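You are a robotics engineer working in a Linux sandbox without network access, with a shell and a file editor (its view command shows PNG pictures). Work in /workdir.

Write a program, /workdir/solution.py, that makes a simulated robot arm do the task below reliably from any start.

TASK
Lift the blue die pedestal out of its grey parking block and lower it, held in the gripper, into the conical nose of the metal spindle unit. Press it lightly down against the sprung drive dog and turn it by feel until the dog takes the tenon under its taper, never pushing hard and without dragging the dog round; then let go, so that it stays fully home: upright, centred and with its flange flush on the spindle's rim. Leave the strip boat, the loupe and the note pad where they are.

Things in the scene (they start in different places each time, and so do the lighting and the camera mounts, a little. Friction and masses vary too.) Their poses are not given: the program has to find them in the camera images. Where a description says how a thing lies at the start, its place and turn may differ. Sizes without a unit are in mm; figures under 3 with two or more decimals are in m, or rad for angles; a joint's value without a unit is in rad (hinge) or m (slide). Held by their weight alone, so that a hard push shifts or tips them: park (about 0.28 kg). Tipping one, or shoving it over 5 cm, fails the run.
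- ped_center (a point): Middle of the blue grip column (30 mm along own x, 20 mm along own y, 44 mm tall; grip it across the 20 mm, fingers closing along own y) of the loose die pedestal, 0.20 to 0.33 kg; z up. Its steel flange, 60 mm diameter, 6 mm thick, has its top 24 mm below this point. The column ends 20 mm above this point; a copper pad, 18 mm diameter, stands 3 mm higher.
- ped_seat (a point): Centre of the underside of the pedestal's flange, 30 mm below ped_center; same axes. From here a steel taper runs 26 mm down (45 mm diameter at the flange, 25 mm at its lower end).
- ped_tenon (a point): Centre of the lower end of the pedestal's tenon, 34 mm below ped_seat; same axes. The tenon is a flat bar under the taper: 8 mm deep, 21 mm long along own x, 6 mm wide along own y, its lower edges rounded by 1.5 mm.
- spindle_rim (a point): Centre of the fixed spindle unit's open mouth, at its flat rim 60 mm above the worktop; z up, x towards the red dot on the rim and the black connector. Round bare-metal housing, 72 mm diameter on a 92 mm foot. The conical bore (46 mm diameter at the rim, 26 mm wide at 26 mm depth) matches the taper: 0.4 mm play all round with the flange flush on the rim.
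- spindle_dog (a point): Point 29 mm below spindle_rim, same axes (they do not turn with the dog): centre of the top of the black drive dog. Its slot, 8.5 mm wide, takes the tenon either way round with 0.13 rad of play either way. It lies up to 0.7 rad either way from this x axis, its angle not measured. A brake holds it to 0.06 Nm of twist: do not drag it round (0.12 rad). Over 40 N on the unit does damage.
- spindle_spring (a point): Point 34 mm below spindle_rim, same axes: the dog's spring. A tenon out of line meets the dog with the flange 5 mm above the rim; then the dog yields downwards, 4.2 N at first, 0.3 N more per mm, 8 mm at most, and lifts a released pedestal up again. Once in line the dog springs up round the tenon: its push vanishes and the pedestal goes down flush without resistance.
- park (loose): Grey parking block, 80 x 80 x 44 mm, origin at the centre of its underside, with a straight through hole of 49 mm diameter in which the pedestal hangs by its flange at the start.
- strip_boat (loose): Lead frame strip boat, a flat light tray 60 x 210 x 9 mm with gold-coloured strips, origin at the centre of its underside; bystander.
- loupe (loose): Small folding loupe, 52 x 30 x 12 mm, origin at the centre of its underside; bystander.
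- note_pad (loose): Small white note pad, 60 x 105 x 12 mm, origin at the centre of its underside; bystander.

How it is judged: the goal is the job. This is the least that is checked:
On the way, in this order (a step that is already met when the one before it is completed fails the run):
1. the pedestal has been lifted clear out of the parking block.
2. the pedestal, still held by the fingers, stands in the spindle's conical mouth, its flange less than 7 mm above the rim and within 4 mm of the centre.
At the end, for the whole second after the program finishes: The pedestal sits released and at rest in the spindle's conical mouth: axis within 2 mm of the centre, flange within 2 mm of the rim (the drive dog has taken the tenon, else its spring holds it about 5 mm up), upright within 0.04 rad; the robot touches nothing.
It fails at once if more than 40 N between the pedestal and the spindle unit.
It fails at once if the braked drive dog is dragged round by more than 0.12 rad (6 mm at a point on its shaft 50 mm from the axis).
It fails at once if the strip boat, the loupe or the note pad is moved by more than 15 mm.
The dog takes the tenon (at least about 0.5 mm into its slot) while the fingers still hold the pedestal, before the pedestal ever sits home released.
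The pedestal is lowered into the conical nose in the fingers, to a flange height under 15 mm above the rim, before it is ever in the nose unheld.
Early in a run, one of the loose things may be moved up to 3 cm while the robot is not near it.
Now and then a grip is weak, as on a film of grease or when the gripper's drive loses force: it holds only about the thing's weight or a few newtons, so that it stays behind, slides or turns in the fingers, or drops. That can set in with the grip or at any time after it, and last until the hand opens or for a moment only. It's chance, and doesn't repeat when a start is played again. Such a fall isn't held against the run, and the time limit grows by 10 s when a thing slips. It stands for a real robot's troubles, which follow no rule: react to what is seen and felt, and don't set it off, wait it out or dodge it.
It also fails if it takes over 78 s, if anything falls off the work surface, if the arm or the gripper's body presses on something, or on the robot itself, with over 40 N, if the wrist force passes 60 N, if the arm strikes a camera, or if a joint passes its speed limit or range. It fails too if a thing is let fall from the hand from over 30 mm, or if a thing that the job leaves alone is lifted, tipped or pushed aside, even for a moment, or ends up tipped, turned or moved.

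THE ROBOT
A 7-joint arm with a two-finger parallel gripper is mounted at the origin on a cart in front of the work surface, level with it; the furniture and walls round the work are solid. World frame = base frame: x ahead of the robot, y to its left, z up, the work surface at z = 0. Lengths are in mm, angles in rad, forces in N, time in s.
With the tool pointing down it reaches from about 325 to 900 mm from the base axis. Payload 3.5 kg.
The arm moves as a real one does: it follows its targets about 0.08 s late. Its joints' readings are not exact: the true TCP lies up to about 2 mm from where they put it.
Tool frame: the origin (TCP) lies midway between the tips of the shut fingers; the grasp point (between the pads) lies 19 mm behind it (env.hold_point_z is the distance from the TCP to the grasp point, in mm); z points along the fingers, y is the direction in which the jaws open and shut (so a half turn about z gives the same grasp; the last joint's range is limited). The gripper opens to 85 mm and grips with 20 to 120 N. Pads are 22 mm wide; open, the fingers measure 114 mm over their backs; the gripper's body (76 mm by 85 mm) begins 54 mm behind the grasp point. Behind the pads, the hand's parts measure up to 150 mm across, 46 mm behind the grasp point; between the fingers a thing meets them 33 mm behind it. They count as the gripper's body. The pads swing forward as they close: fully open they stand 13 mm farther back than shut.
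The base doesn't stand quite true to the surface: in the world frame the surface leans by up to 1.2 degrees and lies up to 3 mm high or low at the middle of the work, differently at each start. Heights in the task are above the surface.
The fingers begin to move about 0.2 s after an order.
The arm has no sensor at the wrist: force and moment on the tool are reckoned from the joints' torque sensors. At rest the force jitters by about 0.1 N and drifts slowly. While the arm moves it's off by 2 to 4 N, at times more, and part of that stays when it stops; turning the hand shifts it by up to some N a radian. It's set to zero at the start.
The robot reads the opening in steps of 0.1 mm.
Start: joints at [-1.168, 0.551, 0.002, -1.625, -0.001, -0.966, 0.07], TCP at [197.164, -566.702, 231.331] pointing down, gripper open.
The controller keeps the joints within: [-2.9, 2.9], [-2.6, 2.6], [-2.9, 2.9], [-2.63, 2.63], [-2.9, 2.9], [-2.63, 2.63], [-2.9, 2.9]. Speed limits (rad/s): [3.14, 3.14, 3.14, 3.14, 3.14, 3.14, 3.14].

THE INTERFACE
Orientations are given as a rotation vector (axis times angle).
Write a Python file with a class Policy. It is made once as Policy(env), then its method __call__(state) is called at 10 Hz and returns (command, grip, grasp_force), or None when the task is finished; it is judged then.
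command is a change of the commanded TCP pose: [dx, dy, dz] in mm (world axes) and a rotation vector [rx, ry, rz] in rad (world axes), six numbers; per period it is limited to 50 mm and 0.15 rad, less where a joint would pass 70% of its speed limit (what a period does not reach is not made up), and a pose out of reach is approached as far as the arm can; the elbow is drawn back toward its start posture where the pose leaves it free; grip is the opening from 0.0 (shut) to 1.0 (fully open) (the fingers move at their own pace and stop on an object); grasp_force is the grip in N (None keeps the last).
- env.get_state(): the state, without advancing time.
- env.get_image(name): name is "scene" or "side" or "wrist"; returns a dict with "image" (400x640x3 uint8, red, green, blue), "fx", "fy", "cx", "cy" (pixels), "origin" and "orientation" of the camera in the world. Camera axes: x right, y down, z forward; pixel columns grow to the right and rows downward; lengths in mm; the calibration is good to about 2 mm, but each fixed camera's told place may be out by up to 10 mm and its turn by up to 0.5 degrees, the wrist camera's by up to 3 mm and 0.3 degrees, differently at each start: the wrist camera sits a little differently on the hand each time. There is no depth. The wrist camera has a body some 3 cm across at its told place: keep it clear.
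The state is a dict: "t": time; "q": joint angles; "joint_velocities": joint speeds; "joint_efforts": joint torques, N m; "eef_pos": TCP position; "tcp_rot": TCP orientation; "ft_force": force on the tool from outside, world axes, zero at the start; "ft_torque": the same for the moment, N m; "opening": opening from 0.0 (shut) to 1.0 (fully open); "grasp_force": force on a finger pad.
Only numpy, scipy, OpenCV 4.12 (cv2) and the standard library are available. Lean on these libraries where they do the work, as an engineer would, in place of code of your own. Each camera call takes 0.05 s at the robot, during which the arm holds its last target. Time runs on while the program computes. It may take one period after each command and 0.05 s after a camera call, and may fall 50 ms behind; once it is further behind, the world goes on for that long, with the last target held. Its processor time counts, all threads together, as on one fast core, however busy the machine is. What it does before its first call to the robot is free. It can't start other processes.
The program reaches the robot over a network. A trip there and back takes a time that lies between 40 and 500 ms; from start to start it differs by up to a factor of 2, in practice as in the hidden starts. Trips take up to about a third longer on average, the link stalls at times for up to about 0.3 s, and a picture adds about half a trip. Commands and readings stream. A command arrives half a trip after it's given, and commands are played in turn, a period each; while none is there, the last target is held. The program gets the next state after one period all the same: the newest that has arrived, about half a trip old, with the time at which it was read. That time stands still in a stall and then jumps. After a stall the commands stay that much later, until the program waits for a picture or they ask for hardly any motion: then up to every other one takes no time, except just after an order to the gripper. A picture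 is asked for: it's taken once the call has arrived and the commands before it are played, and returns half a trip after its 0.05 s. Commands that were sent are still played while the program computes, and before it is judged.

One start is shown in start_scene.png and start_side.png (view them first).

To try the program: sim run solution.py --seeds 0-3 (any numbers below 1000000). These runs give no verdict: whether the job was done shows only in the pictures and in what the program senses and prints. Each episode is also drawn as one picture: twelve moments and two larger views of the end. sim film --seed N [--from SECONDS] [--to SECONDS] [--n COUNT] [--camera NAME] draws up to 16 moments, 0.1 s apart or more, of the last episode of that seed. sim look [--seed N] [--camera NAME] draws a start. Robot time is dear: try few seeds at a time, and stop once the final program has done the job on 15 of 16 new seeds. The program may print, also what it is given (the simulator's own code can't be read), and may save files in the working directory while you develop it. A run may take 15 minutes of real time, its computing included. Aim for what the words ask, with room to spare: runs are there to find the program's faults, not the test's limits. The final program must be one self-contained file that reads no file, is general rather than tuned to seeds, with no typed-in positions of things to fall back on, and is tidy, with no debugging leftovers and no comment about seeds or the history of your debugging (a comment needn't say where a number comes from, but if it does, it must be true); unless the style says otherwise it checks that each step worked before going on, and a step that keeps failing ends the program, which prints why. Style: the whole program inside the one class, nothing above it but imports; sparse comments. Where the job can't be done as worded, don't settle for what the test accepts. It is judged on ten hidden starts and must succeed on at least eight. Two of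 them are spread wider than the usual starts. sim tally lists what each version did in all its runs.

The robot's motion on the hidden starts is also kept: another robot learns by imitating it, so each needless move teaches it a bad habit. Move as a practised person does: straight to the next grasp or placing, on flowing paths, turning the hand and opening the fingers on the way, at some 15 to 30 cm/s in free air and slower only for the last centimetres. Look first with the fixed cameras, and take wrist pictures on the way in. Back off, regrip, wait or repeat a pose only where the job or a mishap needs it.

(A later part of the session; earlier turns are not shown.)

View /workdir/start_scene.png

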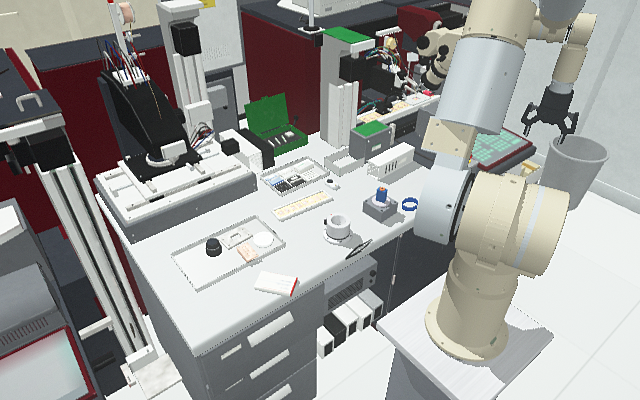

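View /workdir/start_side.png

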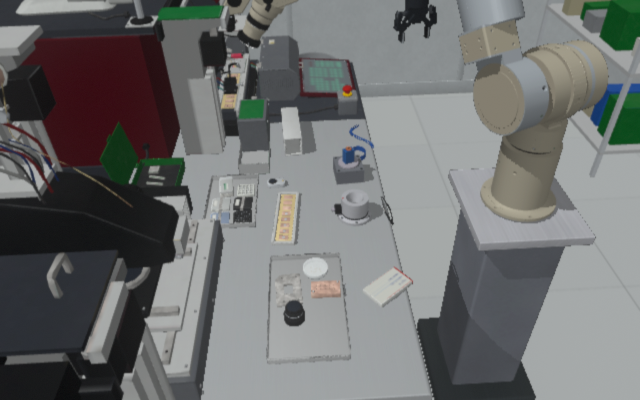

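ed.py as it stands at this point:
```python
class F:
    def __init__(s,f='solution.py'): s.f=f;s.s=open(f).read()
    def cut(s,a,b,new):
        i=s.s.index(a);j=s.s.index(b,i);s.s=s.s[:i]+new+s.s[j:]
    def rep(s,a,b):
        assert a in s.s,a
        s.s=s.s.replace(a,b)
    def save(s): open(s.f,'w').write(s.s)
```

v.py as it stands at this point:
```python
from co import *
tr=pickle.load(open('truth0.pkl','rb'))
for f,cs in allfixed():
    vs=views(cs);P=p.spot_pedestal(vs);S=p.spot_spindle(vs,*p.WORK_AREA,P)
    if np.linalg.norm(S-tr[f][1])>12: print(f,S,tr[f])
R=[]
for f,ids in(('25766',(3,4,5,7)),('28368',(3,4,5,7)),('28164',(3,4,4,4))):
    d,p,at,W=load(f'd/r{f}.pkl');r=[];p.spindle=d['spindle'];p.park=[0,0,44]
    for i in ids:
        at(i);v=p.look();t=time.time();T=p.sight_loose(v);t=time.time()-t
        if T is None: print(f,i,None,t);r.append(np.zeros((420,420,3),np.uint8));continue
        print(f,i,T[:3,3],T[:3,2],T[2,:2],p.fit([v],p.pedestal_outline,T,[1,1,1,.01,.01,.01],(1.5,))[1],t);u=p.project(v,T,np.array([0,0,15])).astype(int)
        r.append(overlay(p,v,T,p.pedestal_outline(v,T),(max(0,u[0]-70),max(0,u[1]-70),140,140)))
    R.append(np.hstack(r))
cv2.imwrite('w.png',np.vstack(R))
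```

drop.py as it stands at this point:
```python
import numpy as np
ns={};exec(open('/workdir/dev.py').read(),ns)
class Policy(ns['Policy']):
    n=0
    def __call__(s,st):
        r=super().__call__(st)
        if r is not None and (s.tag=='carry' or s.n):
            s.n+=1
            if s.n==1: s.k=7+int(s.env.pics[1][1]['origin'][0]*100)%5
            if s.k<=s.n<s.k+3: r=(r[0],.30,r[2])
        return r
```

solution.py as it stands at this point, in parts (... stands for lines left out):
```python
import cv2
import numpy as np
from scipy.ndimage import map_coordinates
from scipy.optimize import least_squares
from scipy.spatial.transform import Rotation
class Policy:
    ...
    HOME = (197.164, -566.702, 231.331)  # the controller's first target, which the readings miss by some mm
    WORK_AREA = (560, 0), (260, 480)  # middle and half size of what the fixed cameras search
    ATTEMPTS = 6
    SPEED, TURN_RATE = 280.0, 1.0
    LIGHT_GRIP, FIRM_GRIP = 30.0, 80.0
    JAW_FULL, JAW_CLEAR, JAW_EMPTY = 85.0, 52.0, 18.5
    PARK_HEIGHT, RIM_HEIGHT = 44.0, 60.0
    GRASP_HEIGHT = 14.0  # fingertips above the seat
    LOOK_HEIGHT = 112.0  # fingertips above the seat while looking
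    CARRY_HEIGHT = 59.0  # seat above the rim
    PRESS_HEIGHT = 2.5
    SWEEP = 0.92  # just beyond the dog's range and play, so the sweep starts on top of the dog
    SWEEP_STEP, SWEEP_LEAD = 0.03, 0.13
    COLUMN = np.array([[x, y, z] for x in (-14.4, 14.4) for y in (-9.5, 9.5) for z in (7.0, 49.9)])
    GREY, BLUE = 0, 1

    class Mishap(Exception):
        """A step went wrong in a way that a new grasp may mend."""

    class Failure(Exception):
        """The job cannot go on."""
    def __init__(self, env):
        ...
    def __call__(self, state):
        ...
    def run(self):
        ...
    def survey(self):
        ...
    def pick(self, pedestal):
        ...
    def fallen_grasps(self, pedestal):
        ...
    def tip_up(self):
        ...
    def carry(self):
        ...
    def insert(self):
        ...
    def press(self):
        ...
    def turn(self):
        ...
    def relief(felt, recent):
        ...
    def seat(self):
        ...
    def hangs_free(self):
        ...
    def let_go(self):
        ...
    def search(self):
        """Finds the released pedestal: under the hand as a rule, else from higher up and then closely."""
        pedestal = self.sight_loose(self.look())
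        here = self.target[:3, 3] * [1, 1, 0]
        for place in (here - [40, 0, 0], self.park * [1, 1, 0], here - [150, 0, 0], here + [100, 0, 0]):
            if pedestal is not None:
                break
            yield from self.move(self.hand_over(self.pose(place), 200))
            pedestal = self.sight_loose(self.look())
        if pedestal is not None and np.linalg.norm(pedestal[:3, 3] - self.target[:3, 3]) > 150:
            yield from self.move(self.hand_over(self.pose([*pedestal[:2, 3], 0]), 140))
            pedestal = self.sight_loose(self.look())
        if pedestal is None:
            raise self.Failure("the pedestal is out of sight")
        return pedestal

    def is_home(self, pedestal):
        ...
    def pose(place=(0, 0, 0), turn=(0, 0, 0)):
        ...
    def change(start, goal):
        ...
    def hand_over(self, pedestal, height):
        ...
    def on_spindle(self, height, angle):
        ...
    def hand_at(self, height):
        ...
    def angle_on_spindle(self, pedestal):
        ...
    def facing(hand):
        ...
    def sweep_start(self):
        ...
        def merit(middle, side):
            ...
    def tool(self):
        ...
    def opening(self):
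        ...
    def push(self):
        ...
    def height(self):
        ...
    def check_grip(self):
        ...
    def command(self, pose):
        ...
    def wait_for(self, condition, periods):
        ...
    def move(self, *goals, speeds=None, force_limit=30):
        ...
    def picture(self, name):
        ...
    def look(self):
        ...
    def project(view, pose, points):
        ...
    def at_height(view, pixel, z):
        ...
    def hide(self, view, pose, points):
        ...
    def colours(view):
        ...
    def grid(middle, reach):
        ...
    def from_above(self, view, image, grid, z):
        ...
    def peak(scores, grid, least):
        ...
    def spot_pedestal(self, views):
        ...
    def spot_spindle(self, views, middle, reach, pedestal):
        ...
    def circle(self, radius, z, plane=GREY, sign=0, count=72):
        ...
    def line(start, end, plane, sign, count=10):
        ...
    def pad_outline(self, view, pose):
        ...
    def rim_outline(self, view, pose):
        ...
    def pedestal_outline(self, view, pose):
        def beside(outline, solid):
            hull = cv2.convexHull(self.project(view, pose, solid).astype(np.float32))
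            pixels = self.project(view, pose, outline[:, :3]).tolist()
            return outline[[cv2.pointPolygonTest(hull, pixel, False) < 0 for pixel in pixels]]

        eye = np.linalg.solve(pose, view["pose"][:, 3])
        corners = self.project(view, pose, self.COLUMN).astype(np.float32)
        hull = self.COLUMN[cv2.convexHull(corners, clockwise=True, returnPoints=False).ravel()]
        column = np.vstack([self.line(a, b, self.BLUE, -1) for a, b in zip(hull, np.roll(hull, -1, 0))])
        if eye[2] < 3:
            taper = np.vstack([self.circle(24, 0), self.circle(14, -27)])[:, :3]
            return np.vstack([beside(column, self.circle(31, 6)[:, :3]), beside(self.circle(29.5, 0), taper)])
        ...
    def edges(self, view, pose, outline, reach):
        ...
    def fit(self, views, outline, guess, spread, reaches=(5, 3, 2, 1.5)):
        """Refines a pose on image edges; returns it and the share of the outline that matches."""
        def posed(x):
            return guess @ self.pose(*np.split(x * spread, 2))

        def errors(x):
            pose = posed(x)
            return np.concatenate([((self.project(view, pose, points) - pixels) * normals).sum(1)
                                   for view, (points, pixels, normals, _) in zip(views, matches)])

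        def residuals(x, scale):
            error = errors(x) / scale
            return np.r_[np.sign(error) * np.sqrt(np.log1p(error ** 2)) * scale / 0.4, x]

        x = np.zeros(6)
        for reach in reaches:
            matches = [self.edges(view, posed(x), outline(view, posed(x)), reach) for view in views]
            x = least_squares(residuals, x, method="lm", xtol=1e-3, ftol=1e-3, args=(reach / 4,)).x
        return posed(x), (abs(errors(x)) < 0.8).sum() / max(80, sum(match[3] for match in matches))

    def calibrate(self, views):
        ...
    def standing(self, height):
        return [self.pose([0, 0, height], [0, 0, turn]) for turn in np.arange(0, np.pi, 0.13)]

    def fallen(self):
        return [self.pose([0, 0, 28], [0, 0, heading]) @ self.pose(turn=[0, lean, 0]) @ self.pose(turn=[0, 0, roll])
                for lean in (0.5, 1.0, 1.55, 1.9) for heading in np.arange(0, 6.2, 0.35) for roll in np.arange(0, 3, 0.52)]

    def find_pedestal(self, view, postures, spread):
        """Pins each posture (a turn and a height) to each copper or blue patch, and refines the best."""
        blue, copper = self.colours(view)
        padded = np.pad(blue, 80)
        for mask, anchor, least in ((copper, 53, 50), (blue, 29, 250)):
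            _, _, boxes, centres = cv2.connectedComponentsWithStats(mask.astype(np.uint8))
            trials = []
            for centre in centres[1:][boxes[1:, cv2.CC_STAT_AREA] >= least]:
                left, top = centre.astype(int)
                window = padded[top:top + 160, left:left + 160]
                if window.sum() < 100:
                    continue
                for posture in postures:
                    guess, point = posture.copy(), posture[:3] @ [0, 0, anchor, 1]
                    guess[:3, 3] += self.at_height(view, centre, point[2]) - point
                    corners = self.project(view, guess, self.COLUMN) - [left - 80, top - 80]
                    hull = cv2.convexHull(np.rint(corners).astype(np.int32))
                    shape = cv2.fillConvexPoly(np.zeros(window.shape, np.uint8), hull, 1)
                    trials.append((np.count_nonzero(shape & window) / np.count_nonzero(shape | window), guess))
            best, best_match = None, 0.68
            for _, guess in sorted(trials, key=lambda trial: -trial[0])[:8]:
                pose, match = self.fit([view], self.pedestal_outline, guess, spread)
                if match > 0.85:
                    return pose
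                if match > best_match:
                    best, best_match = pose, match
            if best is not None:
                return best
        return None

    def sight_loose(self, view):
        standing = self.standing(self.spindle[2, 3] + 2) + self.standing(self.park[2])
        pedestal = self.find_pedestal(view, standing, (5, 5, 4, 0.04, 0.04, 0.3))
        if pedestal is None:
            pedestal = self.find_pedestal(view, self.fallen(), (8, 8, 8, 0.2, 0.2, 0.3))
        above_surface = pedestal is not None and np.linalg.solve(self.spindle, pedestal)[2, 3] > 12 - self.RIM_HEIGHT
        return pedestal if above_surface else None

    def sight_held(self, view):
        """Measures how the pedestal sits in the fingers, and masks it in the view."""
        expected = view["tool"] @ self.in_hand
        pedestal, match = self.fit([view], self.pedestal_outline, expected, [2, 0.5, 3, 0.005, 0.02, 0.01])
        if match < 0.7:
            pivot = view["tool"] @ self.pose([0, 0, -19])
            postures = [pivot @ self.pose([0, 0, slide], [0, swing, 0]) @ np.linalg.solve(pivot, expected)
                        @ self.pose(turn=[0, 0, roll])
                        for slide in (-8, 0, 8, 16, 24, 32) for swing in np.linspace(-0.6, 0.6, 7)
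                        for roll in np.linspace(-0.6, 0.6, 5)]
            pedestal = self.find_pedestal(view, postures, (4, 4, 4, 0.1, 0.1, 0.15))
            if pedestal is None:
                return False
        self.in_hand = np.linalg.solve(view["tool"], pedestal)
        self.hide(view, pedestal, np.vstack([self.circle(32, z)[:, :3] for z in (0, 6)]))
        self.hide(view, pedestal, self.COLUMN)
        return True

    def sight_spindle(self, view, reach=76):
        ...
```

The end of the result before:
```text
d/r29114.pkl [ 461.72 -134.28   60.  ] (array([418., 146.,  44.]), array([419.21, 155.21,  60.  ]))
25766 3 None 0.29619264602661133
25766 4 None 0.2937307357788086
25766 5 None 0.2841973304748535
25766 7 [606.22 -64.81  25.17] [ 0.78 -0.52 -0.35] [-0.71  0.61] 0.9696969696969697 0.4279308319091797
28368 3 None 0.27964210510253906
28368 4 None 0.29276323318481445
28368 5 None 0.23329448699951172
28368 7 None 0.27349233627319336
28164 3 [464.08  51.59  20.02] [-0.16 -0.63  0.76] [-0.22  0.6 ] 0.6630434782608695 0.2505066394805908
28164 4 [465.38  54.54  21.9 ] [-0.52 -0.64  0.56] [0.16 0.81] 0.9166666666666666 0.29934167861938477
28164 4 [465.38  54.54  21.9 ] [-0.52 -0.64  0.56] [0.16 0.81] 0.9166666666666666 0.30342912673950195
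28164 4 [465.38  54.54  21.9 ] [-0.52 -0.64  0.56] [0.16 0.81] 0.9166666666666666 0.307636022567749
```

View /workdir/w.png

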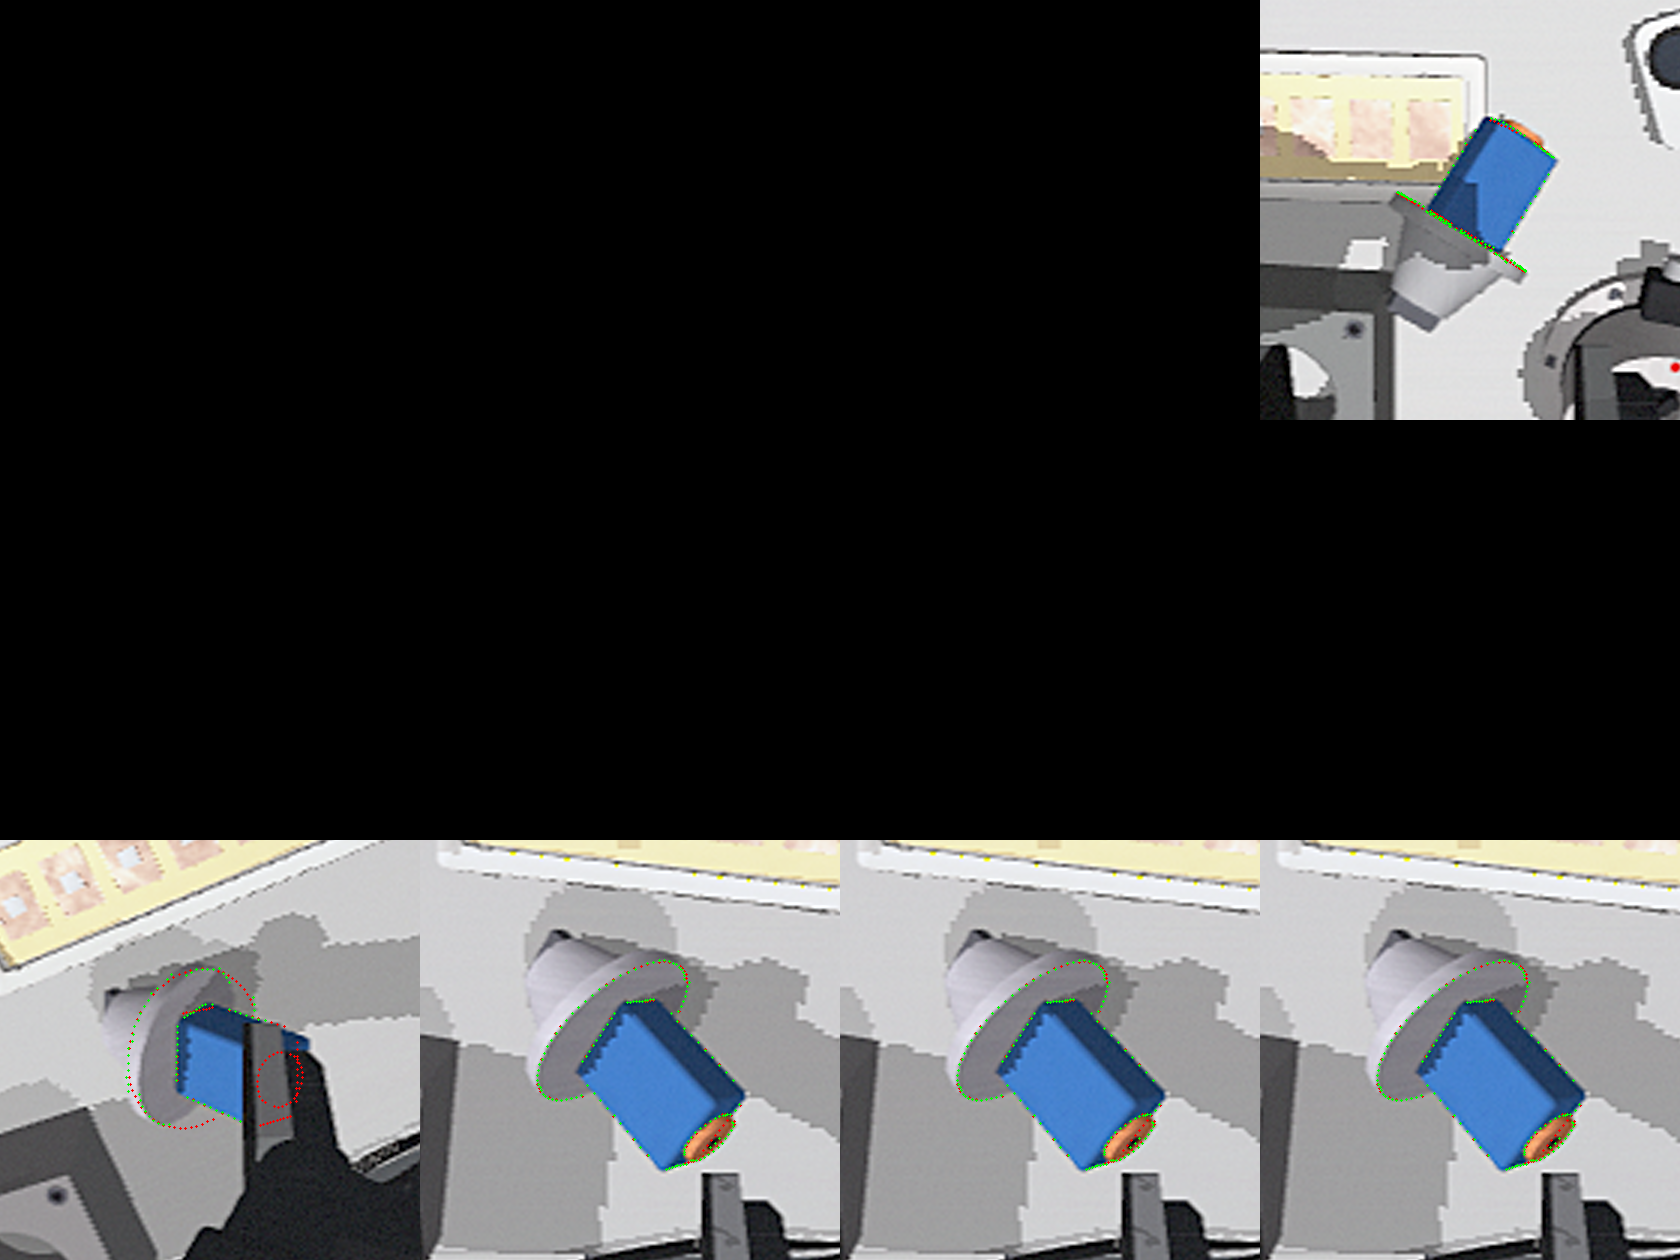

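```bash
cd /workdir; python3 - <<'E'
from ed import F
f=F()
f.cut("    def find_pedestal","    def sight_loose",'''    def likeness(self, view, pose, window, corner):
        """How well the pedestal's blue (1) and copper (2) parts, drawn at a pose, cover a window's."""
        parts = [(self.FLANGE, 0), (self.COLUMN, 1), (self.PAD, 2)]
        eye = np.linalg.solve(pose, view["pose"][:, 3])[2]
        order = (0, 1, 2) if eye > 50 else (2, 0, 1) if eye > 6 else (2, 1, 0)
        drawn = np.zeros_like(window)
        for points, colour in (parts[i] for i in order):
            pixels = np.rint(self.project(view, pose, points) - corner).astype(np.int32)
            cv2.fillConvexPoly(drawn, cv2.convexHull(pixels), colour)
        return np.count_nonzero(drawn & window) / max(1, np.count_nonzero(drawn | window))

    def find_pedestal(self, view, postures, spread):
        """Pins each posture (a turn and a height) to each copper or blue patch, and refines the best."""
        blue, copper = self.colours(view)
        coded = np.pad((blue + 2 * copper).astype(np.uint8), 80)
        best, best_match = None, 0.7
        for mask, anchor, least in ((copper, 53, 50), (blue, 31, 250)):
            _, _, boxes, centres = cv2.connectedComponentsWithStats(mask.astype(np.uint8))
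            trials = []
            for centre in centres[1:][boxes[1:, cv2.CC_STAT_AREA] >= least]:
                left, top = centre.astype(int)
                window = coded[top:top + 160, left:left + 160]
                if (window == 1).sum() < 100 or (window == 2).sum() < 10:
                    continue
                for posture in postures:
                    guess, point = posture.copy(), posture[:3] @ [0, 0, anchor, 1]
                    guess[:3, 3] += self.at_height(view, centre, point[2]) - point
                    trials.append((self.likeness(view, guess, window, (left - 80, top - 80)), guess))
            for _, guess in sorted(trials, key=lambda trial: -trial[0])[:8]:
                pose, match = self.fit([view], self.pedestal_outline, guess, spread)
                if match > 0.85:
                    return pose
                if match > best_match:
                    best, best_match = pose, match
        return best

''')
f.rep("    GREY, BLUE","""    FLANGE, PAD = (np.array([[r * np.cos(a), r * np.sin(a), z] for a in np.arange(16) * np.pi / 8 for z in zs])
                   for r, zs in ((30, (0, 6)), (9, (50, 53))))
    GREY, BLUE""")
f.rep("self.hide(view, pedestal, np.vstack([self.circle(32, z)[:, :3] for z in (0, 6)]))","self.hide(view, pedestal, self.FLANGE * 1.08)")
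f.rep("beside(column, self.circle(31, 6)[:, :3])","beside(column, self.FLANGE * 1.05)")
f.rep("max(80, sum","max(50, sum")
f.save()
E
sed -i '/^tr=/,/print(f,S,tr/d' v.py; python3 v.py
```

View /workdir/w.png

```text
25766 3 [609.35 -63.39  22.77] [ 0.79 -0.52 -0.33] [0.45 0.83] 0.8876404494382022 0.16749024391174316
25766 4 None 0.2550063133239746
25766 5 None 0.24061346054077148
25766 7 [606.19 -64.8   25.1 ] [ 0.78 -0.52 -0.35] [-0.71  0.61] 0.9696969696969697 0.38666296005249023
28368 3 [480.75  18.96  22.77] [ 0.15  0.9  -0.41] [-0.05  0.91] 0.9438202247191011 0.16175103187561035
28368 4 [481.69  19.43  23.15] [ 0.15  0.9  -0.41] [-0.03  0.91] 0.9425287356321839 0.17417097091674805
28368 5 None 0.0116424560546875
28368 7 [478.74  18.81  20.88] [ 0.19  0.91 -0.37] [-0.03  0.93] 0.8426966292134831 0.18750977516174316
28164 3 [442.76  13.24  53.88] [ 0.45  0.7  -0.55] [-0.01  0.84] 0.72 0.2858889102935791
28164 4 [465.38  54.54  21.9 ] [-0.52 -0.64  0.56] [0.16 0.81] 0.9166666666666666 0.26004648208618164
28164 4 [465.38  54.54  21.9 ] [-0.52 -0.64  0.56] [0.16 0.81] 0.9166666666666666 0.2573108673095703
28164 4 [465.38  54.54  21.9 ] [-0.52 -0.64  0.56] [0.16 0.81] 0.9166666666666666 0.25690174102783203
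```

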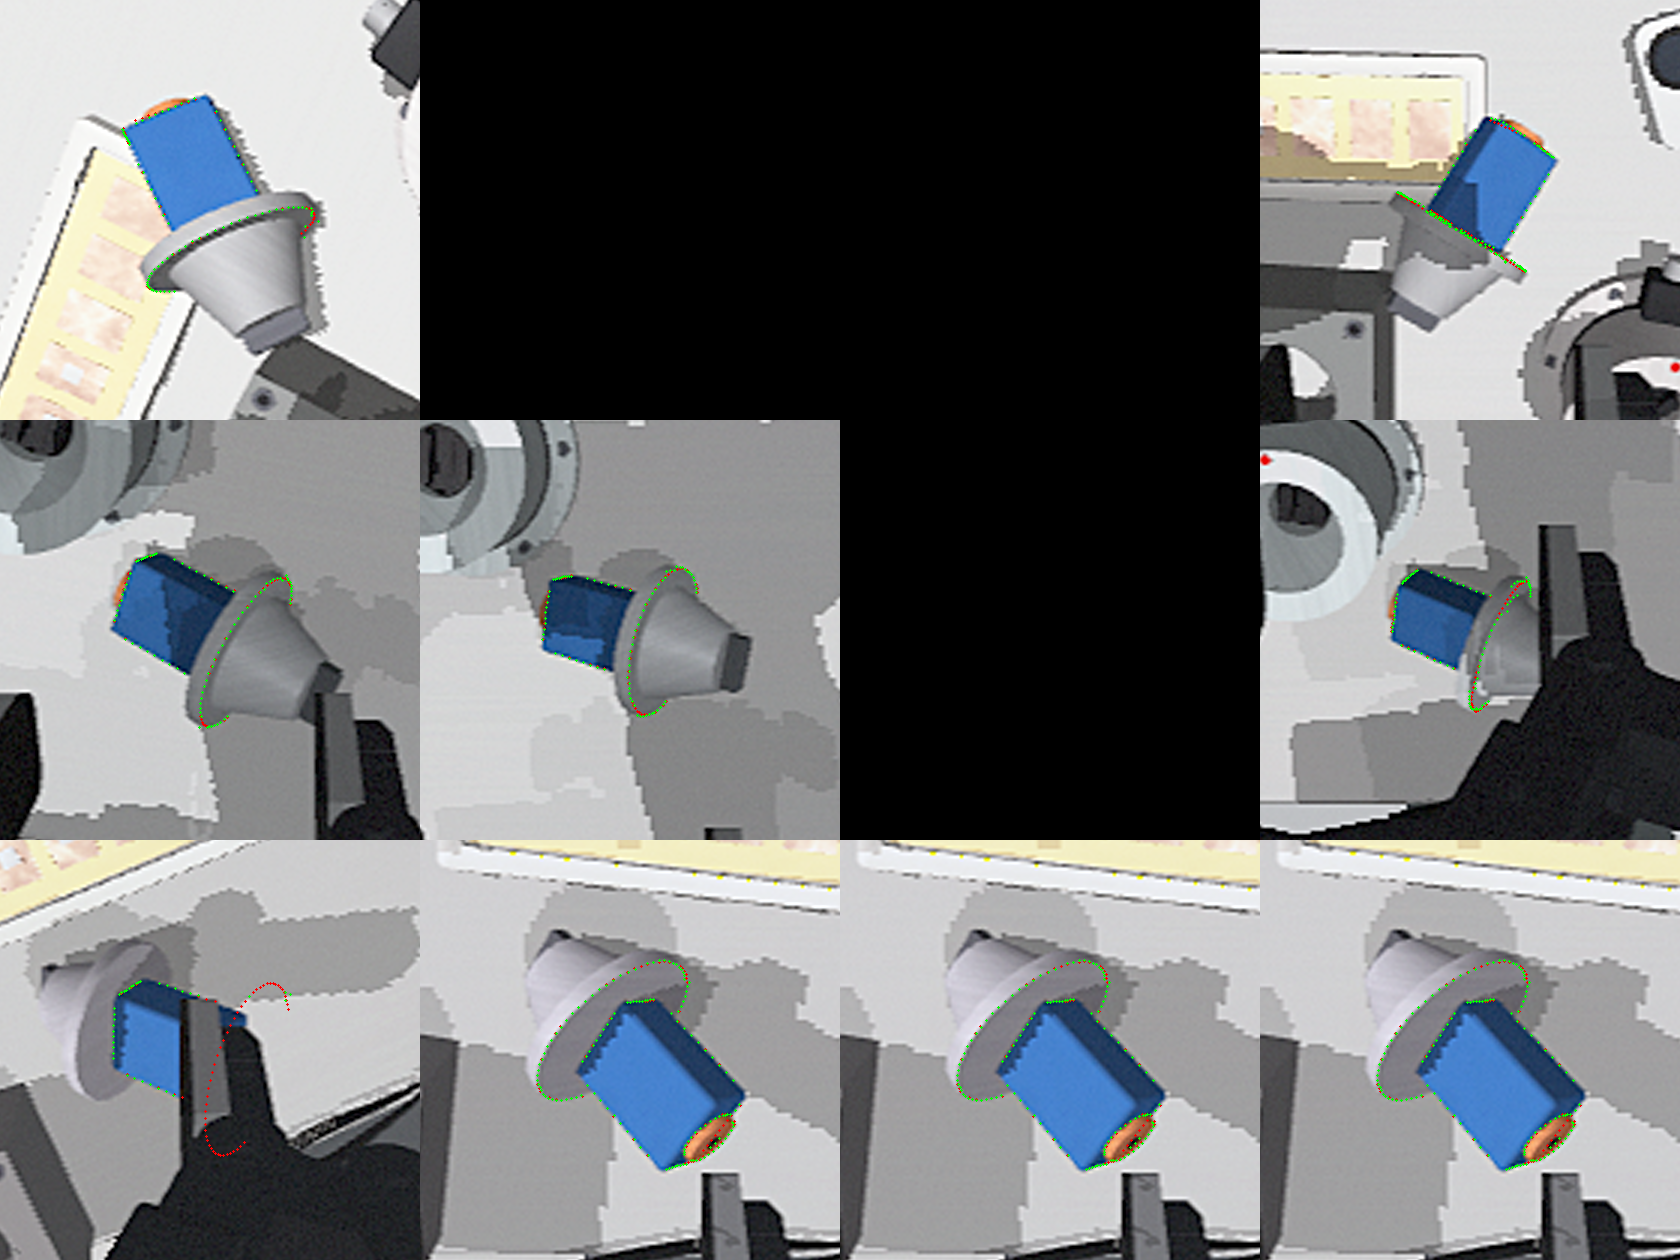

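```bash
cd /workdir; python3 - <<'E'
from ed import F
f=F()
f.rep("max(50, sum","max(80, sum")
f.rep('''        if pedestal is not None and np.linalg.norm(pedestal[:3, 3] - self.target[:3, 3]) > 150:
            yield from self.move(self.hand_over(self.pose([*pedestal[:2, 3], 0]), 140))
''','''        if pedestal is not None and (pedestal[2, 2] < 0.9 or np.linalg.norm(self.change(pedestal, self.target)[:3]) > 150):
            x, y, z = pedestal[:3] @ [0, 0, 50, 1]
            yield from self.move(self.hand_over(self.pose([x - 50, y, max(z, 60)]), 60))
''')
f.save()
E
sim run drop.py --seeds 20-25 | grep -v 'saved\|drawn'
```

```text
seed 20: ran (19.02 s, 0.97 s of it while the program computed)
  peaks (forces smoothed over 0.04 s; joint_speed as a share of its limit): {'wrist_N': 6.35, 'joint_speed': 0.26}
  printed:
    ped [415.89 152.51  40.02] [  0.95   1.   303.79] 0.97
    spindle True [ 454.65 -123.34   58.69] [-1.02 -1.11 -9.5 ] 1.00
    Mishap: the pedestal is not between the fingers
    ped None 1.00
    ped None 1.00
    ped None 1.00
    ped None 1.00
    ped None 0.13
    ped None 0.36
    ped None 0.36
    ped None 0.36
    ped None 0.15
    ped None 0.30
    Stopped: the pedestal is out of sight
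    survey@0.0 pick@4.7 carry@7.0 let_go@8.9 search@10.2
seed 21: stopped at 18.87 s: the force at the wrist passed 60 N (18.87 s, 1.71 s of it while the program computed)
  peaks (forces smoothed over 0.04 s; joint_speed as a share of its limit): {'wrist_N': 60.39, 'joint_speed': 0.28}
  printed:
    ped [546.06   5.79  42.38] [  1.48  -0.85 290.02] 0.97
    spindle True [ 539.62 -143.69   60.37] [ -1.36   1.01 -19.95] 0.86
    Mishap: the pedestal is not between the fingers
    ped None 0.27
    ped None 0.52
    ped None 0.31
    ped None 0.46
    ped None 0.34
    ped [573.58 -65.21  27.94] [181.05  -6.46 228.55] rel [ 18.05  84.09 -31.11] [179.36  -6.49 248.6 ] 0.90
    ped None 0.40
    ped [573.48 -66.13  28.19] [ 205.98 -103.55  187.54] rel [ 18.14  83.16 -30.87] [ 202.92 -104.23  210.12] 0.98
seed 22: ran (27.94 s, 0.36 s of it while the program computed)
  peaks (forces smoothed over 0.04 s; joint_speed as a share of its limit): {'wrist_N': 10.54, 'joint_speed': 0.2}
  printed:
    ped [ 502.33 -193.65   40.9 ] [-0.45  0.25 19.28] 0.97
    spindle False [537.09 106.92  55.36] [-0.45  0.25 19.28] 0.97
    Mishap: the pedestal is not between the fingers
    ped [ 502.47 -193.74   41.89] [-0.39  0.11 20.55] rel [ -91.56 -288.39  -15.01] [ 0.06 -0.14  1.26] 0.97
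    held [ -8.1  -25.8  -72.65] [ 0.17 -0.01  1.54] 0.97
    ped [ 502.34 -193.55   41.06] [-0.33 -0.03 21.05] rel [ -91.65 -288.18  -15.84] [ 0.12 -0.29  1.76] 0.95
    held [-0.97  0.12 -0.17] [ 0.02  0.17 -0.57] 0.86
    spindle True [550.17  99.51  55.93] [-0.5   0.2   9.68] 0.95
    press 21.9:-2.1 14.8:-2.6 10.6:-1.1 8.9:-1.3 8.9:-1.0 8.6:-1.9 7.7:-1.9 6.8:-1.7 6.1:-2.0 5.3:-0.6 4.6:-1.6 4.0:2.1 3.6:1.4 3.0:2.6 2.7:3.6
    turn 0.92>-0.17 [3.4, 3.0, 3.0, 3.2, 2.4, 1.6, 1.2, 3.4, 0.5, 0.9, 2.9, 2.2, 2.8, 2.1, 2.7, 2.4, 0.9, -0.2, 3.2, 3.1, 2.1, 1.1, 2.2, 1.8, 1.4, 2.7, 1.7, 2.7, 3.9, 2.4, 2.1, 2.1, 3.0, 2.4, 1.2, 1.8, 1.9, 2.1, 2.7, 0.1, -0.1, 0.4, -3.5] dz [ 11   7   3   0   4  13   2  -4  -6  -5  -5 -22 -45] lat [-0.4  0.1] [0.68 0.02]
    seat 2.3:-1.6 2.4:-2.3 2.3:-2.9 2.2:-3.3 1.9:-2.9 1.4:-1.8 0.9:-2.3 0.5:-1.9 0.2:-2.0 0.1:-2.0 -0.1:-1.9 -0.3:-1.9 -0.5:-1.3 -0.7:-1.0 -0.7:0.9
    ped [550.47  99.71  54.83] [  0.52  -0.49 306.19] rel [ 0.32  0.17 -1.09] [ -0.    -0.38 296.5 ] 0.88
    The pedestal is home.
    survey@0.0 pick@4.6 carry@7.1 let_go@8.6 search@9.6 pick@10.1 carry@12.5 insert@14.5 press@16.9 turn@18.4 seat@22.7 let_go@24.3 search@25.9
seed 23: ran (53.6 s, 3.02 s of it while the program computed)
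  peaks (forces smoothed over 0.04 s; joint_speed as a share of its limit): {'wrist_N': 10.32, 'joint_speed': 0.71}
  printed:
    ped [418.53 154.52  42.35] [  0.39   0.75 261.98] 0.97
    spindle False [629.12 -91.99  61.06] [  0.39   0.75 261.98] 0.00
    Mishap: the pedestal is not between the fingers
    ped None 0.15
    ped None 0.51
    ped None 0.14
    ped None 0.39
    ped None 0.17
    ped None 0.31
    ped None 0.26
    ped [446.24  24.97  26.52] [202.35  -2.17 -93.05] rel [217.1  -10.37 -32.88] [202.41  -1.32 273.29] 0.94
    ped None 0.19
    ped [446.6   26.14  24.25] [194.74  -9.4  -91.51] rel [217.38 -11.57 -35.14] [194.82  -8.55 274.82] 0.33
    ped None 0.22
    ped [448.83  26.76  24.44] [ 97.11  -1.99 -95.31] rel [215.75 -13.23 -34.96] [ 97.15  -1.14 271.03] 0.93
    ped None 0.38
    ped [450.12  27.25  23.08] [ 97.59  -4.39 -93.2 ] rel [214.89 -14.3  -36.31] [ 97.65  -3.55 273.14] 0.93
    held [-0.82 -0.89  0.84] [1.26 2.22 1.2 ] 0.77
    spindle True [625.18 -88.48  62.68] [ -0.45  -0.65 -25.13] 0.90
    press 6.9:-5.1 6.2:-4.4 5.6:-2.9 5.0:-1.3 4.9:0.4 4.7:1.4 4.4:2.1 4.1:3.1 4.1:3.8 4.0:3.9 4.0:3.9 4.0:4.0 4.0:3.9 4.0:3.8 4.0:4.0
    The grip is askew: setting the pedestal on the dog to grasp it again.
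    ped [626.92 -88.4   67.56] [  1.09   0.35 194.02] rel [1.7  0.49 4.87] [  1.35  -0.39 219.15] 0.90
    held [ 0.77 -0.13 -1.99] [-0.4   0.4  -0.45] 0.91
    spindle True [626.39 -87.57  62.24] [ -0.43  -0.74 -22.51] 0.97
    press 6.9:-2.7 6.2:-3.0 5.5:-2.9 5.0:1.3 4.6:1.6 4.1:1.7 3.9:1.6 3.7:1.7 3.6:2.0 3.4:2.2 3.2:2.3 3.2:2.5 3.4:2.7 3.5:2.7 3.6:2.9
    turn 2.22>2.88 [2.9, 3.2, 3.3, 2.5, 3.6, 2.1, 1.9, 2.6, -0.5, 0.4, 0.7, 0.4, 1.3, 0.7, 1.5, 0.9, 3.5, 2.0, 3.5, 2.2, 1.1, 2.1, 0.1, -1.0, -1.5] dz [111 112 113 103 106 116 117 116 116 115 103  93  84] lat [ 1.14 -0.25] [-2.52  6.12]
    seat 3.4:-1.5 3.6:-3.3 3.7:-3.1 3.6:-1.2 3.0:-0.4 2.4:-0.4
    ped [626.36 -87.81  61.3 ] [  0.82   1.24 267.53] rel [ 0.01 -0.24 -0.94] [  0.58   0.41 290.04] 0.91
    The pedestal is home.
    survey@0.0 pick@4.6 carry@7.1 let_go@8.9 search@10.2 pick@17.2 tip_up@20.8 let_go@23.3 search@24.9 pick@27.5 carry@31.1 insert@33.3 press@34.9 let_go@37.1 search@38.5 pick@38.9 carry@42.4 insert@43.5 press@45.2 turn@47.4 seat@49.9 let_go@50.5 search@51.9
seed 24: ran (64.87 s, 3.73 s of it while the program computed)
  peaks (forces smoothed over 0.04 s; joint_speed as a share of its limit): {'wrist_N': 10.78, 'joint_speed': 0.46}
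  printed:
    ped [420.31 145.76  40.91] [ 1.16 -2.26 37.38] 0.96
    spindle False [ 582.19 -164.23   53.73] [ 1.16 -2.26 37.38] 0.76
    Mishap: the pedestal is not between the fingers
    ped None 0.76
    ped None 0.76
    ped None 0.76
    ped None 0.76
    ped None 0.76
    ped None 0.76
    ped None 0.33
    ped [475.05 -18.49  23.12] [308.75 125.89  99.17] rel [-47.2  174.45 -31.57] [310.05 128.41  63.01] 0.87
    ped None 0.35
    ped [472.36 -18.35  23.99] [-281.24  123.06  141.3 ] rel [-49.64 175.57 -30.66] [-276.89  125.18  108.03] 0.48
    ped None 0.26
    ped None 0.31
    ped None 0.38
    ped None 0.47
    ped None 0.38
    ped [475.67  -8.07  26.33] [  17.08   93.88 -193.31] rel [-42.75 183.95 -28.57] [  15.61   91.49 -231.89] 0.37
    ped None 0.27
    ped [473.18 -12.33  20.18] [   4.33  105.6  -209.78] rel [-46.76 180.82 -34.6 ] [   3.36  103.1  -248.02] 0.43
    held [-1.12 -0.18 -0.13] [-0.37  0.26 -0.39] 0.73
    spindle True [ 578.42 -166.09   55.23] [ 1.9  -1.63  4.22] 0.95
    press 21.6:-3.6 14.9:-3.8 10.8:-1.4 9.3:-3.2 9.2:-2.9 8.7:-2.7 7.7:-2.8 6.8:-2.6 6.0:-1.8 5.3:-2.4 5.2:2.2 4.5:2.2 3.7:2.6 3.1:2.0 2.8:2.7
    The grip is askew: setting the pedestal on the dog to grasp it again.
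    ped [ 577.9  -165.66   59.96] [-0.31 -1.51 95.17] rel [-0.43  0.55  4.73] [-0.19  0.99 90.93] 0.87
    held [ 2.01 -0.24 -0.39] [-0.49 -0.59 -0.76] 0.88
    spindle True [ 580.22 -164.47   55.63] [ 1.88 -1.67  5.97] 0.80
    press 21.4:-3.3 14.6:-4.0 10.6:-3.8 9.2:-2.9 9.2:-3.5 8.7:-3.8 7.7:-2.5 6.8:-2.9 6.0:-2.4 5.3:-2.1 4.6:-2.1 4.3:1.8 3.6:2.1 3.0:1.3 2.7:1.5
    turn 0.92>-0.36 [1.7, 1.8, 1.5, 1.4, 2.4, 1.0, 1.9, 1.1, 1.9, 2.8, -0.8, 0.3, 0.9, 1.5, 1.2, 1.7, 1.8, -0.6, 0.0, -0.1, 0.2, 0.5, 2.7, 1.2, 1.1, 1.1, -0.3, 2.3, 0.9, 1.1, 0.6, 0.8, 1.0, 1.3, 2.0, 1.5, 1.6, 1.5, 1.8, -0.9, 0.7, 0.7, 2.6, 1.2, 1.6, 0.3, -0.8, -1.9, -4.2] dz [ 13  10   8   3  -1  -8 -16   2   1   0  -2 -15 -49] lat [-0.44  0.26] [ 1.45 -2.35]
    seat 2.1:-4.4 2.2:-4.0 2.3:-4.0 2.1:-5.1 2.1:-4.8 1.9:-5.2 1.4:-4.4 0.9:-2.6 0.4:-2.7 0.2:-2.6 0.1:-2.9 -0.1:-2.2 -0.3:-2.6 -0.4:-1.6 -0.4:0.8
    ped [ 580.41 -163.79   53.44] [ -2.34   1.51 283.55] rel [ 0.19  0.62 -2.21] [  0.01   0.62 277.6 ] 0.86
    The pedestal is home.
    survey@0.0 pick@5.3 carry@7.8 let_go@10.0 search@11.4 pick@18.6 tip_up@22.8 let_go@25.3 search@27.1 pick@35.2 carry@39.8 insert@42.0 press@43.9 let_go@45.4 search@47.0 pick@47.5 carry@50.2 insert@51.5 press@53.3 turn@54.8 seat@59.7 let_go@61.2 search@62.8
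seed 25: ran (54.43 s, 2.81 s of it while the program computed)
  peaks (forces smoothed over 0.04 s; joint_speed as a share of its limit): {'wrist_N': 12.71, 'joint_speed': 0.42}
  printed:
    ped [491.71 103.73  41.6 ] [-0.48  0.56  5.39] 0.96
    spindle True [ 466.54 -239.26   60.08] [ -0.6    0.59 -10.65] 0.95
    Mishap: the pedestal is not between the fingers
    ped None 0.28
    ped None 0.44
    ped None 0.39
    ped [ 457.86 -115.03   25.67] [199.36  -3.28 -22.69] rel [-21.63 122.8  -33.8 ] [200.03  -3.79 -12.07] 0.98
    ped None 0.33
    ped [ 457.73 -115.32   27.36] [195.22  -3.51 -23.2 ] rel [-21.73 122.49 -32.11] [195.88  -4.02 -12.59] 0.41
    ped None 0.41
    ped [ 454.06 -118.5    23.09] [ 96.16 -14.45 -20.13] rel [-25.02 118.97 -36.43] [ 96.82 -14.99  -9.58] 0.92
    ped None 0.24
    ped [ 454.15 -117.06   23.14] [ 95.65 -16.99 -19.18] rel [-25.09 120.41 -36.37] [ 96.3  -17.53  -8.65] 0.90
    held [0.31 2.   0.37] [-1.13 -1.1   0.64] 0.84
    spindle True [ 467.   -242.24   61.58] [-0.61  0.61 -8.37] 0.99
    press 15.3:0.7 10.9:-0.6 9.2:2.0 8.8:0.5 8.1:0.5 7.5:1.2 7.1:0.5 6.5:0.7 5.7:0.7 5.2:4.5 4.5:4.7 3.7:3.9 3.1:4.7 2.7:4.4
    The grip is askew: setting the pedestal on the dog to grasp it again.
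    ped [ 465.38 -240.4    66.91] [-4.36 -0.22 83.12] rel [-1.8   1.66  5.34] [-4.47 -1.08 91.49] 0.88
    held [ 0.72  0.22 -2.51] [ 0.23 -1.22 -1.19] 0.90
    spindle True [ 466.6  -239.56   60.98] [-0.6   0.63 -7.99] 0.95
    press 15.6:-0.4 11.1:-1.3 9.3:-0.6 8.9:-0.5 8.5:-0.7 7.7:-0.1 6.9:-1.1 6.1:-1.2 5.4:-1.5 4.7:-1.8 4.0:-0.7 3.6:3.2 3.1:2.5 2.8:2.5
    turn 0.92>0.50 [2.6, 2.7, 2.5, 3.0, 2.8, 1.6, 2.6, 4.8, 5.6, 5.0, 5.4, 4.8, 4.3, 1.8, 1.3, 1.6, 0.4] dz [ 16  11   7   5  12   0  -6   2   3   1 -13 -18 -18] lat [-0.23  0.13] [-0.58 -1.15]
    seat 2.3:0.0 2.3:-0.7 2.2:-1.0 2.3:-0.8 2.0:-1.1 1.5:-1.6 1.1:-2.0 0.8:-2.0 0.5:-1.3 0.2:-1.1 -0.0:-0.7 -0.3:-1.4 -0.5:-1.3 -0.8:-1.2 -0.9:1.3
    ped [ 467.23 -239.65   59.89] [ 0.01  0.58 41.47] rel [ 0.64 -0.03 -1.09] [ 0.24 -0.26 49.46] 0.90
    The pedestal is home.
    survey@0.0 pick@4.7 carry@7.2 let_go@9.4 search@10.7 pick@14.9 tip_up@19.8 let_go@22.4 search@24.1 pick@27.7 carry@32.4 insert@35.0 press@36.8 let_go@38.1 search@39.6 pick@40.1 carry@43.7 insert@44.8 press@46.5 turn@47.9 seat@49.6 let_go@51.1 search@52.6
6 run
```

```bash
cd /workdir; sim film --seed 21 --from 8 --to 18.9 --n 12 --camera wrist; sim film --seed 20 --from 7.5 --to 11 --n 8 --camera side
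```

```text
picture: /workdir/pics/part_0_21.png
picture: /workdir/pics/part_1_20.png
```

View /workdir/pics/part_0_21.png

View /workdir/pics/part_1_20.png

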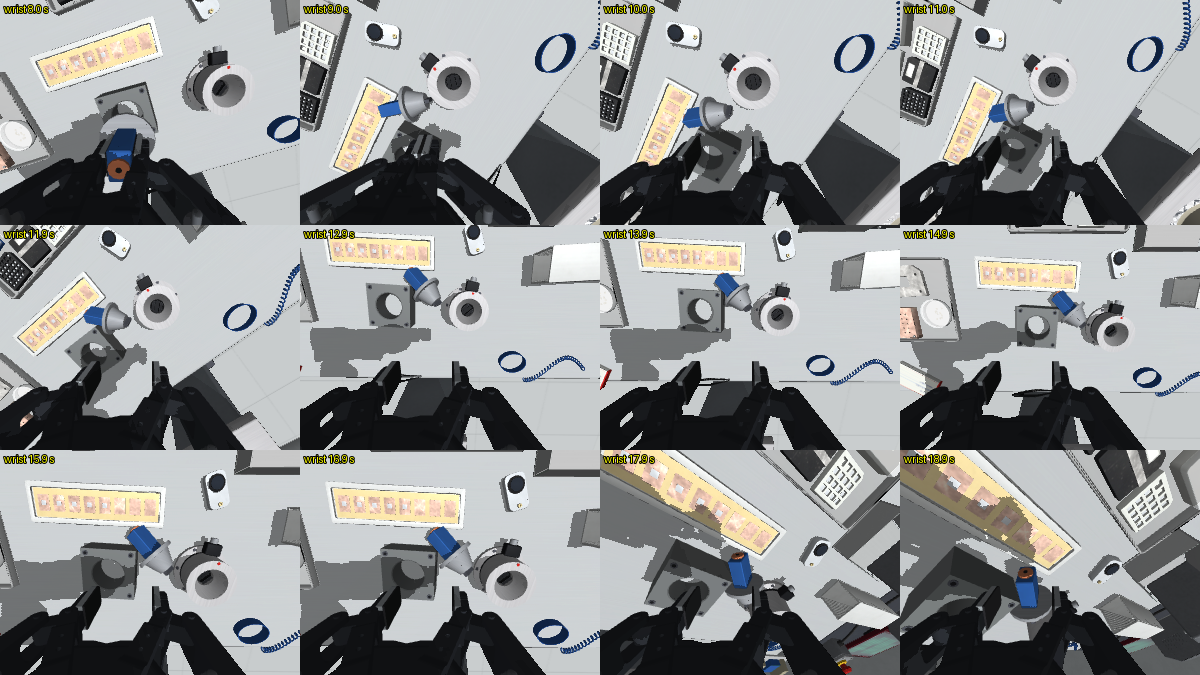

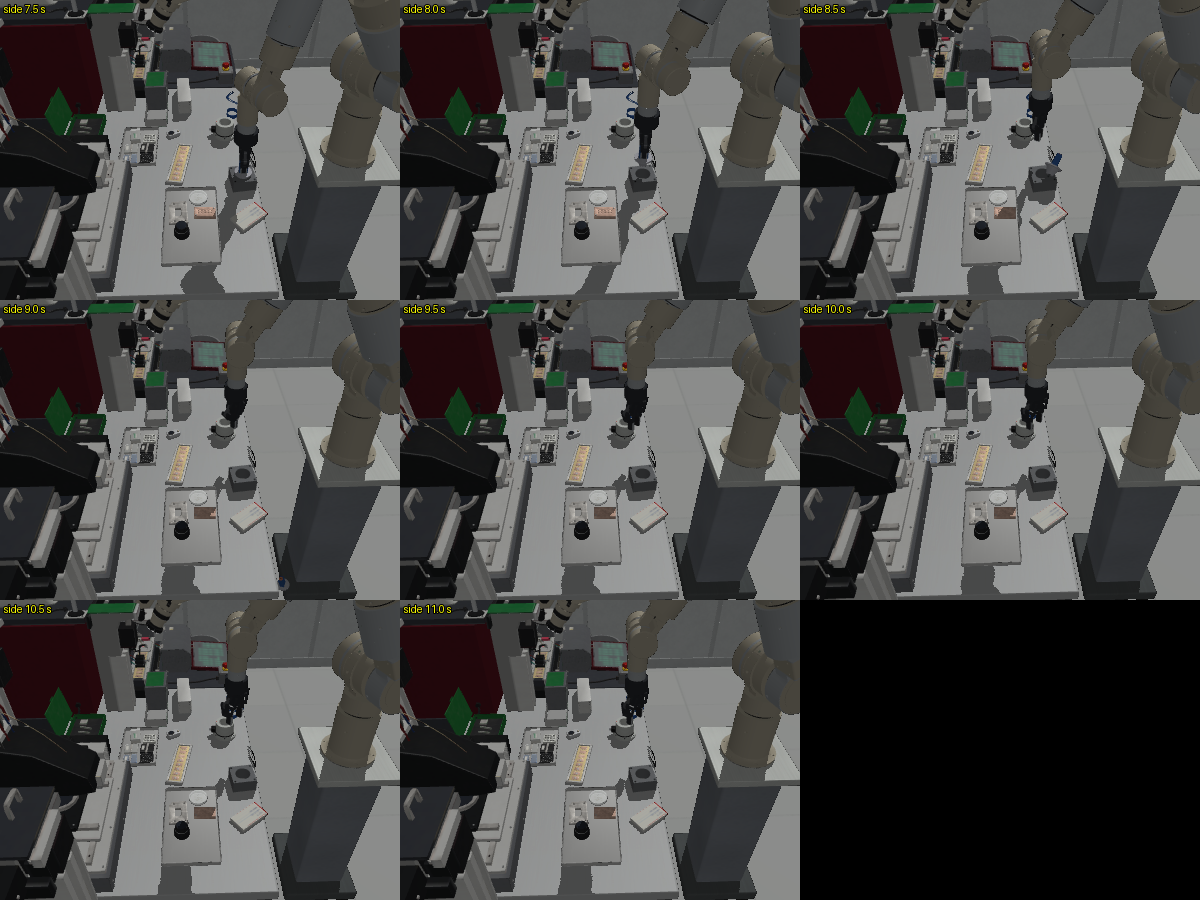

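```bash
cd /workdir; python3 - <<'E'
import pickle,numpy as np
for f in ('d/r26346.pkl','old/r517_-179.pkl','old/r507_94.pkl'):
    L=pickle.load(open(f,'rb'))['log'];i=[l[0] for l in L].index('carry');print(f)
    for l in L[i-5:i+17]: s=l[1];print(' ',l[0],'%.1f z %.0f cmd %s open %.1f gf %.1f fz %.1f'%(s['t'],s['eef_pos'][2],(l[2][:3,3]-L[i-1][2][:3,3]).round(),s['opening']*85,s['grasp_force'],s['ft_force'][2]))
E
```

```text
d/r26346.pkl
  pick 5.7 z 56 cmd [0. 0. 0.] open 52.0 gf 0.0 fz -0.9
  pick 5.8 z 56 cmd [0. 0. 0.] open 52.0 gf 0.0 fz -1.8
  pick 5.9 z 56 cmd [0. 0. 0.] open 42.5 gf 0.0 fz -2.7
  pick 6.0 z 56 cmd [0. 0. 0.] open 27.6 gf 0.0 fz -1.9
  pick 6.1 z 56 cmd [0. 0. 0.] open 19.6 gf 31.0 fz -3.1
  carry 6.2 z 56 cmd [0. 0. 1.] open 19.6 gf 31.8 fz 1.7
  carry 6.3 z 56 cmd [0. 0. 4.] open 19.6 gf 31.8 fz 2.3
  carry 6.4 z 56 cmd [ 0.  0. 12.] open 19.6 gf 31.9 fz 3.4
  carry 6.5 z 56 cmd [ 0.  0. 24.] open 19.6 gf 31.6 fz 0.8
  carry 6.6 z 56 cmd [ 0.  0. 38.] open 19.7 gf 22.4 fz -4.2
  carry 6.7 z 59 cmd [ 0.  0. 52.] open 19.7 gf 17.1 fz -6.4
  carry 6.8 z 67 cmd [-1.  1. 64.] open 19.7 gf 12.9 fz -3.4
  carry 6.9 z 80 cmd [-3.  6. 71.] open 19.7 gf 9.7 fz -2.9
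  carry 7.0 z 95 cmd [-8. 18. 75.] open 19.0 gf 16.5 fz -4.6
  let_go 7.1 z 110 cmd [-8. 18. 75.] open 4.2 gf 0.0 fz -4.0
  let_go 7.6 z 131 cmd [-8. 18. 75.] open 0.0 gf 0.0 fz -0.9
  let_go 7.7 z 130 cmd [-8. 18. 75.] open 0.0 gf 0.0 fz -0.8
  let_go 7.8 z 130 cmd [-8. 18. 75.] open 0.0 gf 0.0 fz -1.2
  let_go 7.9 z 131 cmd [-8. 18. 75.] open 0.0 gf 0.0 fz -2.6
  let_go 8.0 z 131 cmd [-8. 18. 75.] open 9.6 gf 0.0 fz -2.4
  let_go 8.1 z 131 cmd [-8. 18. 76.] open 24.4 gf 0.0 fz -2.8
  let_go 8.2 z 131 cmd [-8. 18. 79.] open 39.3 gf 0.0 fz -2.3
old/r517_-179.pkl
  pick 6.9 z 57 cmd [0. 0. 0.] open 52.0 gf 0.0 fz 0.1
  pick 7.0 z 57 cmd [0. 0. 0.] open 52.0 gf 0.0 fz -0.4
  pick 7.1 z 57 cmd [0. 0. 0.] open 40.1 gf 0.0 fz -0.8
  pick 7.2 z 57 cmd [0. 0. 0.] open 25.2 gf 0.0 fz -0.8
  pick 7.3 z 57 cmd [0. 0. 0.] open 19.6 gf 33.1 fz 14.2
  carry 7.4 z 57 cmd [0. 0. 1.] open 19.6 gf 31.7 fz 4.5
  carry 7.5 z 57 cmd [0. 0. 4.] open 19.6 gf 31.6 fz 5.7
  carry 7.6 z 56 cmd [ 0.  0. 12.] open 19.7 gf 19.3 fz 3.3
  carry 7.7 z 56 cmd [ 0.  0. 23.] open 19.7 gf 18.5 fz 2.7
  carry 7.8 z 56 cmd [ 0.  0. 37.] open 19.7 gf 18.3 fz 0.5
  carry 7.9 z 57 cmd [ 0.  0. 51.] open 19.7 gf 18.1 fz -2.5
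  carry 8.0 z 61 cmd [-1. -1. 63.] open 19.7 gf 17.1 fz -2.5
  carry 8.1 z 70 cmd [-4. -5. 70.] open 19.7 gf 12.3 fz -2.9
  carry 8.2 z 83 cmd [-10. -15.  74.] open 19.5 gf 16.5 fz -2.6
  let_go 8.3 z 98 cmd [-10. -15.  75.] open 16.4 gf 9.0 fz -1.6
  let_go 8.9 z 130 cmd [-10. -15.  75.] open 0.0 gf 0.0 fz -0.1
  let_go 9.0 z 130 cmd [-10. -15.  75.] open 0.0 gf 0.0 fz 0.8
  let_go 9.1 z 130 cmd [-10. -15.  75.] open 0.0 gf 0.0 fz 0.8
  let_go 9.2 z 130 cmd [-10. -15.  75.] open 0.0 gf 0.0 fz -0.6
  let_go 9.3 z 130 cmd [-10. -15.  75.] open 0.0 gf 0.0 fz -2.3
  let_go 9.4 z 130 cmd [-10. -15.  75.] open 13.3 gf 0.0 fz -3.1
  let_go 9.5 z 130 cmd [-10. -15.  75.] open 28.2 gf 0.0 fz -2.5
old/r507_94.pkl
  pick 6.2 z 58 cmd [0. 0. 0.] open 52.0 gf 0.0 fz 1.7
  pick 6.3 z 58 cmd [0. 0. 0.] open 50.6 gf 0.0 fz 0.3
  pick 6.4 z 58 cmd [0. 0. 0.] open 36.3 gf 0.0 fz -0.0
  pick 6.5 z 58 cmd [0. 0. 0.] open 21.4 gf 2.9 fz 3.1
  pick 6.6 z 58 cmd [0. 0. 0.] open 19.6 gf 31.3 fz 3.6
  carry 6.7 z 58 cmd [0. 0. 1.] open 19.6 gf 31.5 fz 4.5
  carry 6.8 z 57 cmd [0. 0. 4.] open 19.6 gf 31.3 fz 4.5
  carry 6.9 z 57 cmd [ 0.  0. 12.] open 19.6 gf 31.3 fz 4.2
  carry 7.0 z 57 cmd [ 0.  0. 23.] open 19.6 gf 31.0 fz 2.2
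  carry 7.1 z 58 cmd [ 0.  0. 37.] open 19.6 gf 30.6 fz -2.9
  carry 7.2 z 63 cmd [ 0.  0. 51.] open 19.6 gf 29.3 fz -4.0
  carry 7.3 z 74 cmd [-0.  1. 63.] open 19.3 gf 29.3 fz -4.0
  carry 7.4 z 87 cmd [-2.  7. 70.] open 19.0 gf 29.3 fz -3.2
  let_go 7.5 z 103 cmd [-1.  8. 72.] open 11.8 gf 0.0 fz -0.8
  let_go 7.9 z 128 cmd [-1.  8. 72.] open 0.0 gf 0.0 fz 0.4
  let_go 8.0 z 127 cmd [-1.  8. 72.] open 0.0 gf 0.0 fz 1.5
  let_go 8.1 z 127 cmd [-1.  8. 72.] open 0.0 gf 0.0 fz 1.0
  let_go 8.2 z 127 cmd [-1.  8. 72.] open 1.4 gf 0.0 fz 0.5
  let_go 8.3 z 127 cmd [-1.  8. 72.] open 15.7 gf 0.0 fz 0.5
  let_go 8.4 z 128 cmd [-1.  8. 73.] open 30.6 gf 0.0 fz 0.2
  let_go 8.5 z 128 cmd [-1.  8. 76.] open 45.5 gf 0.0 fz -0.7
  let_go 8.6 z 128 cmd [-1.  8. 83.] open 52.0 gf 0.0 fz -0.9
```

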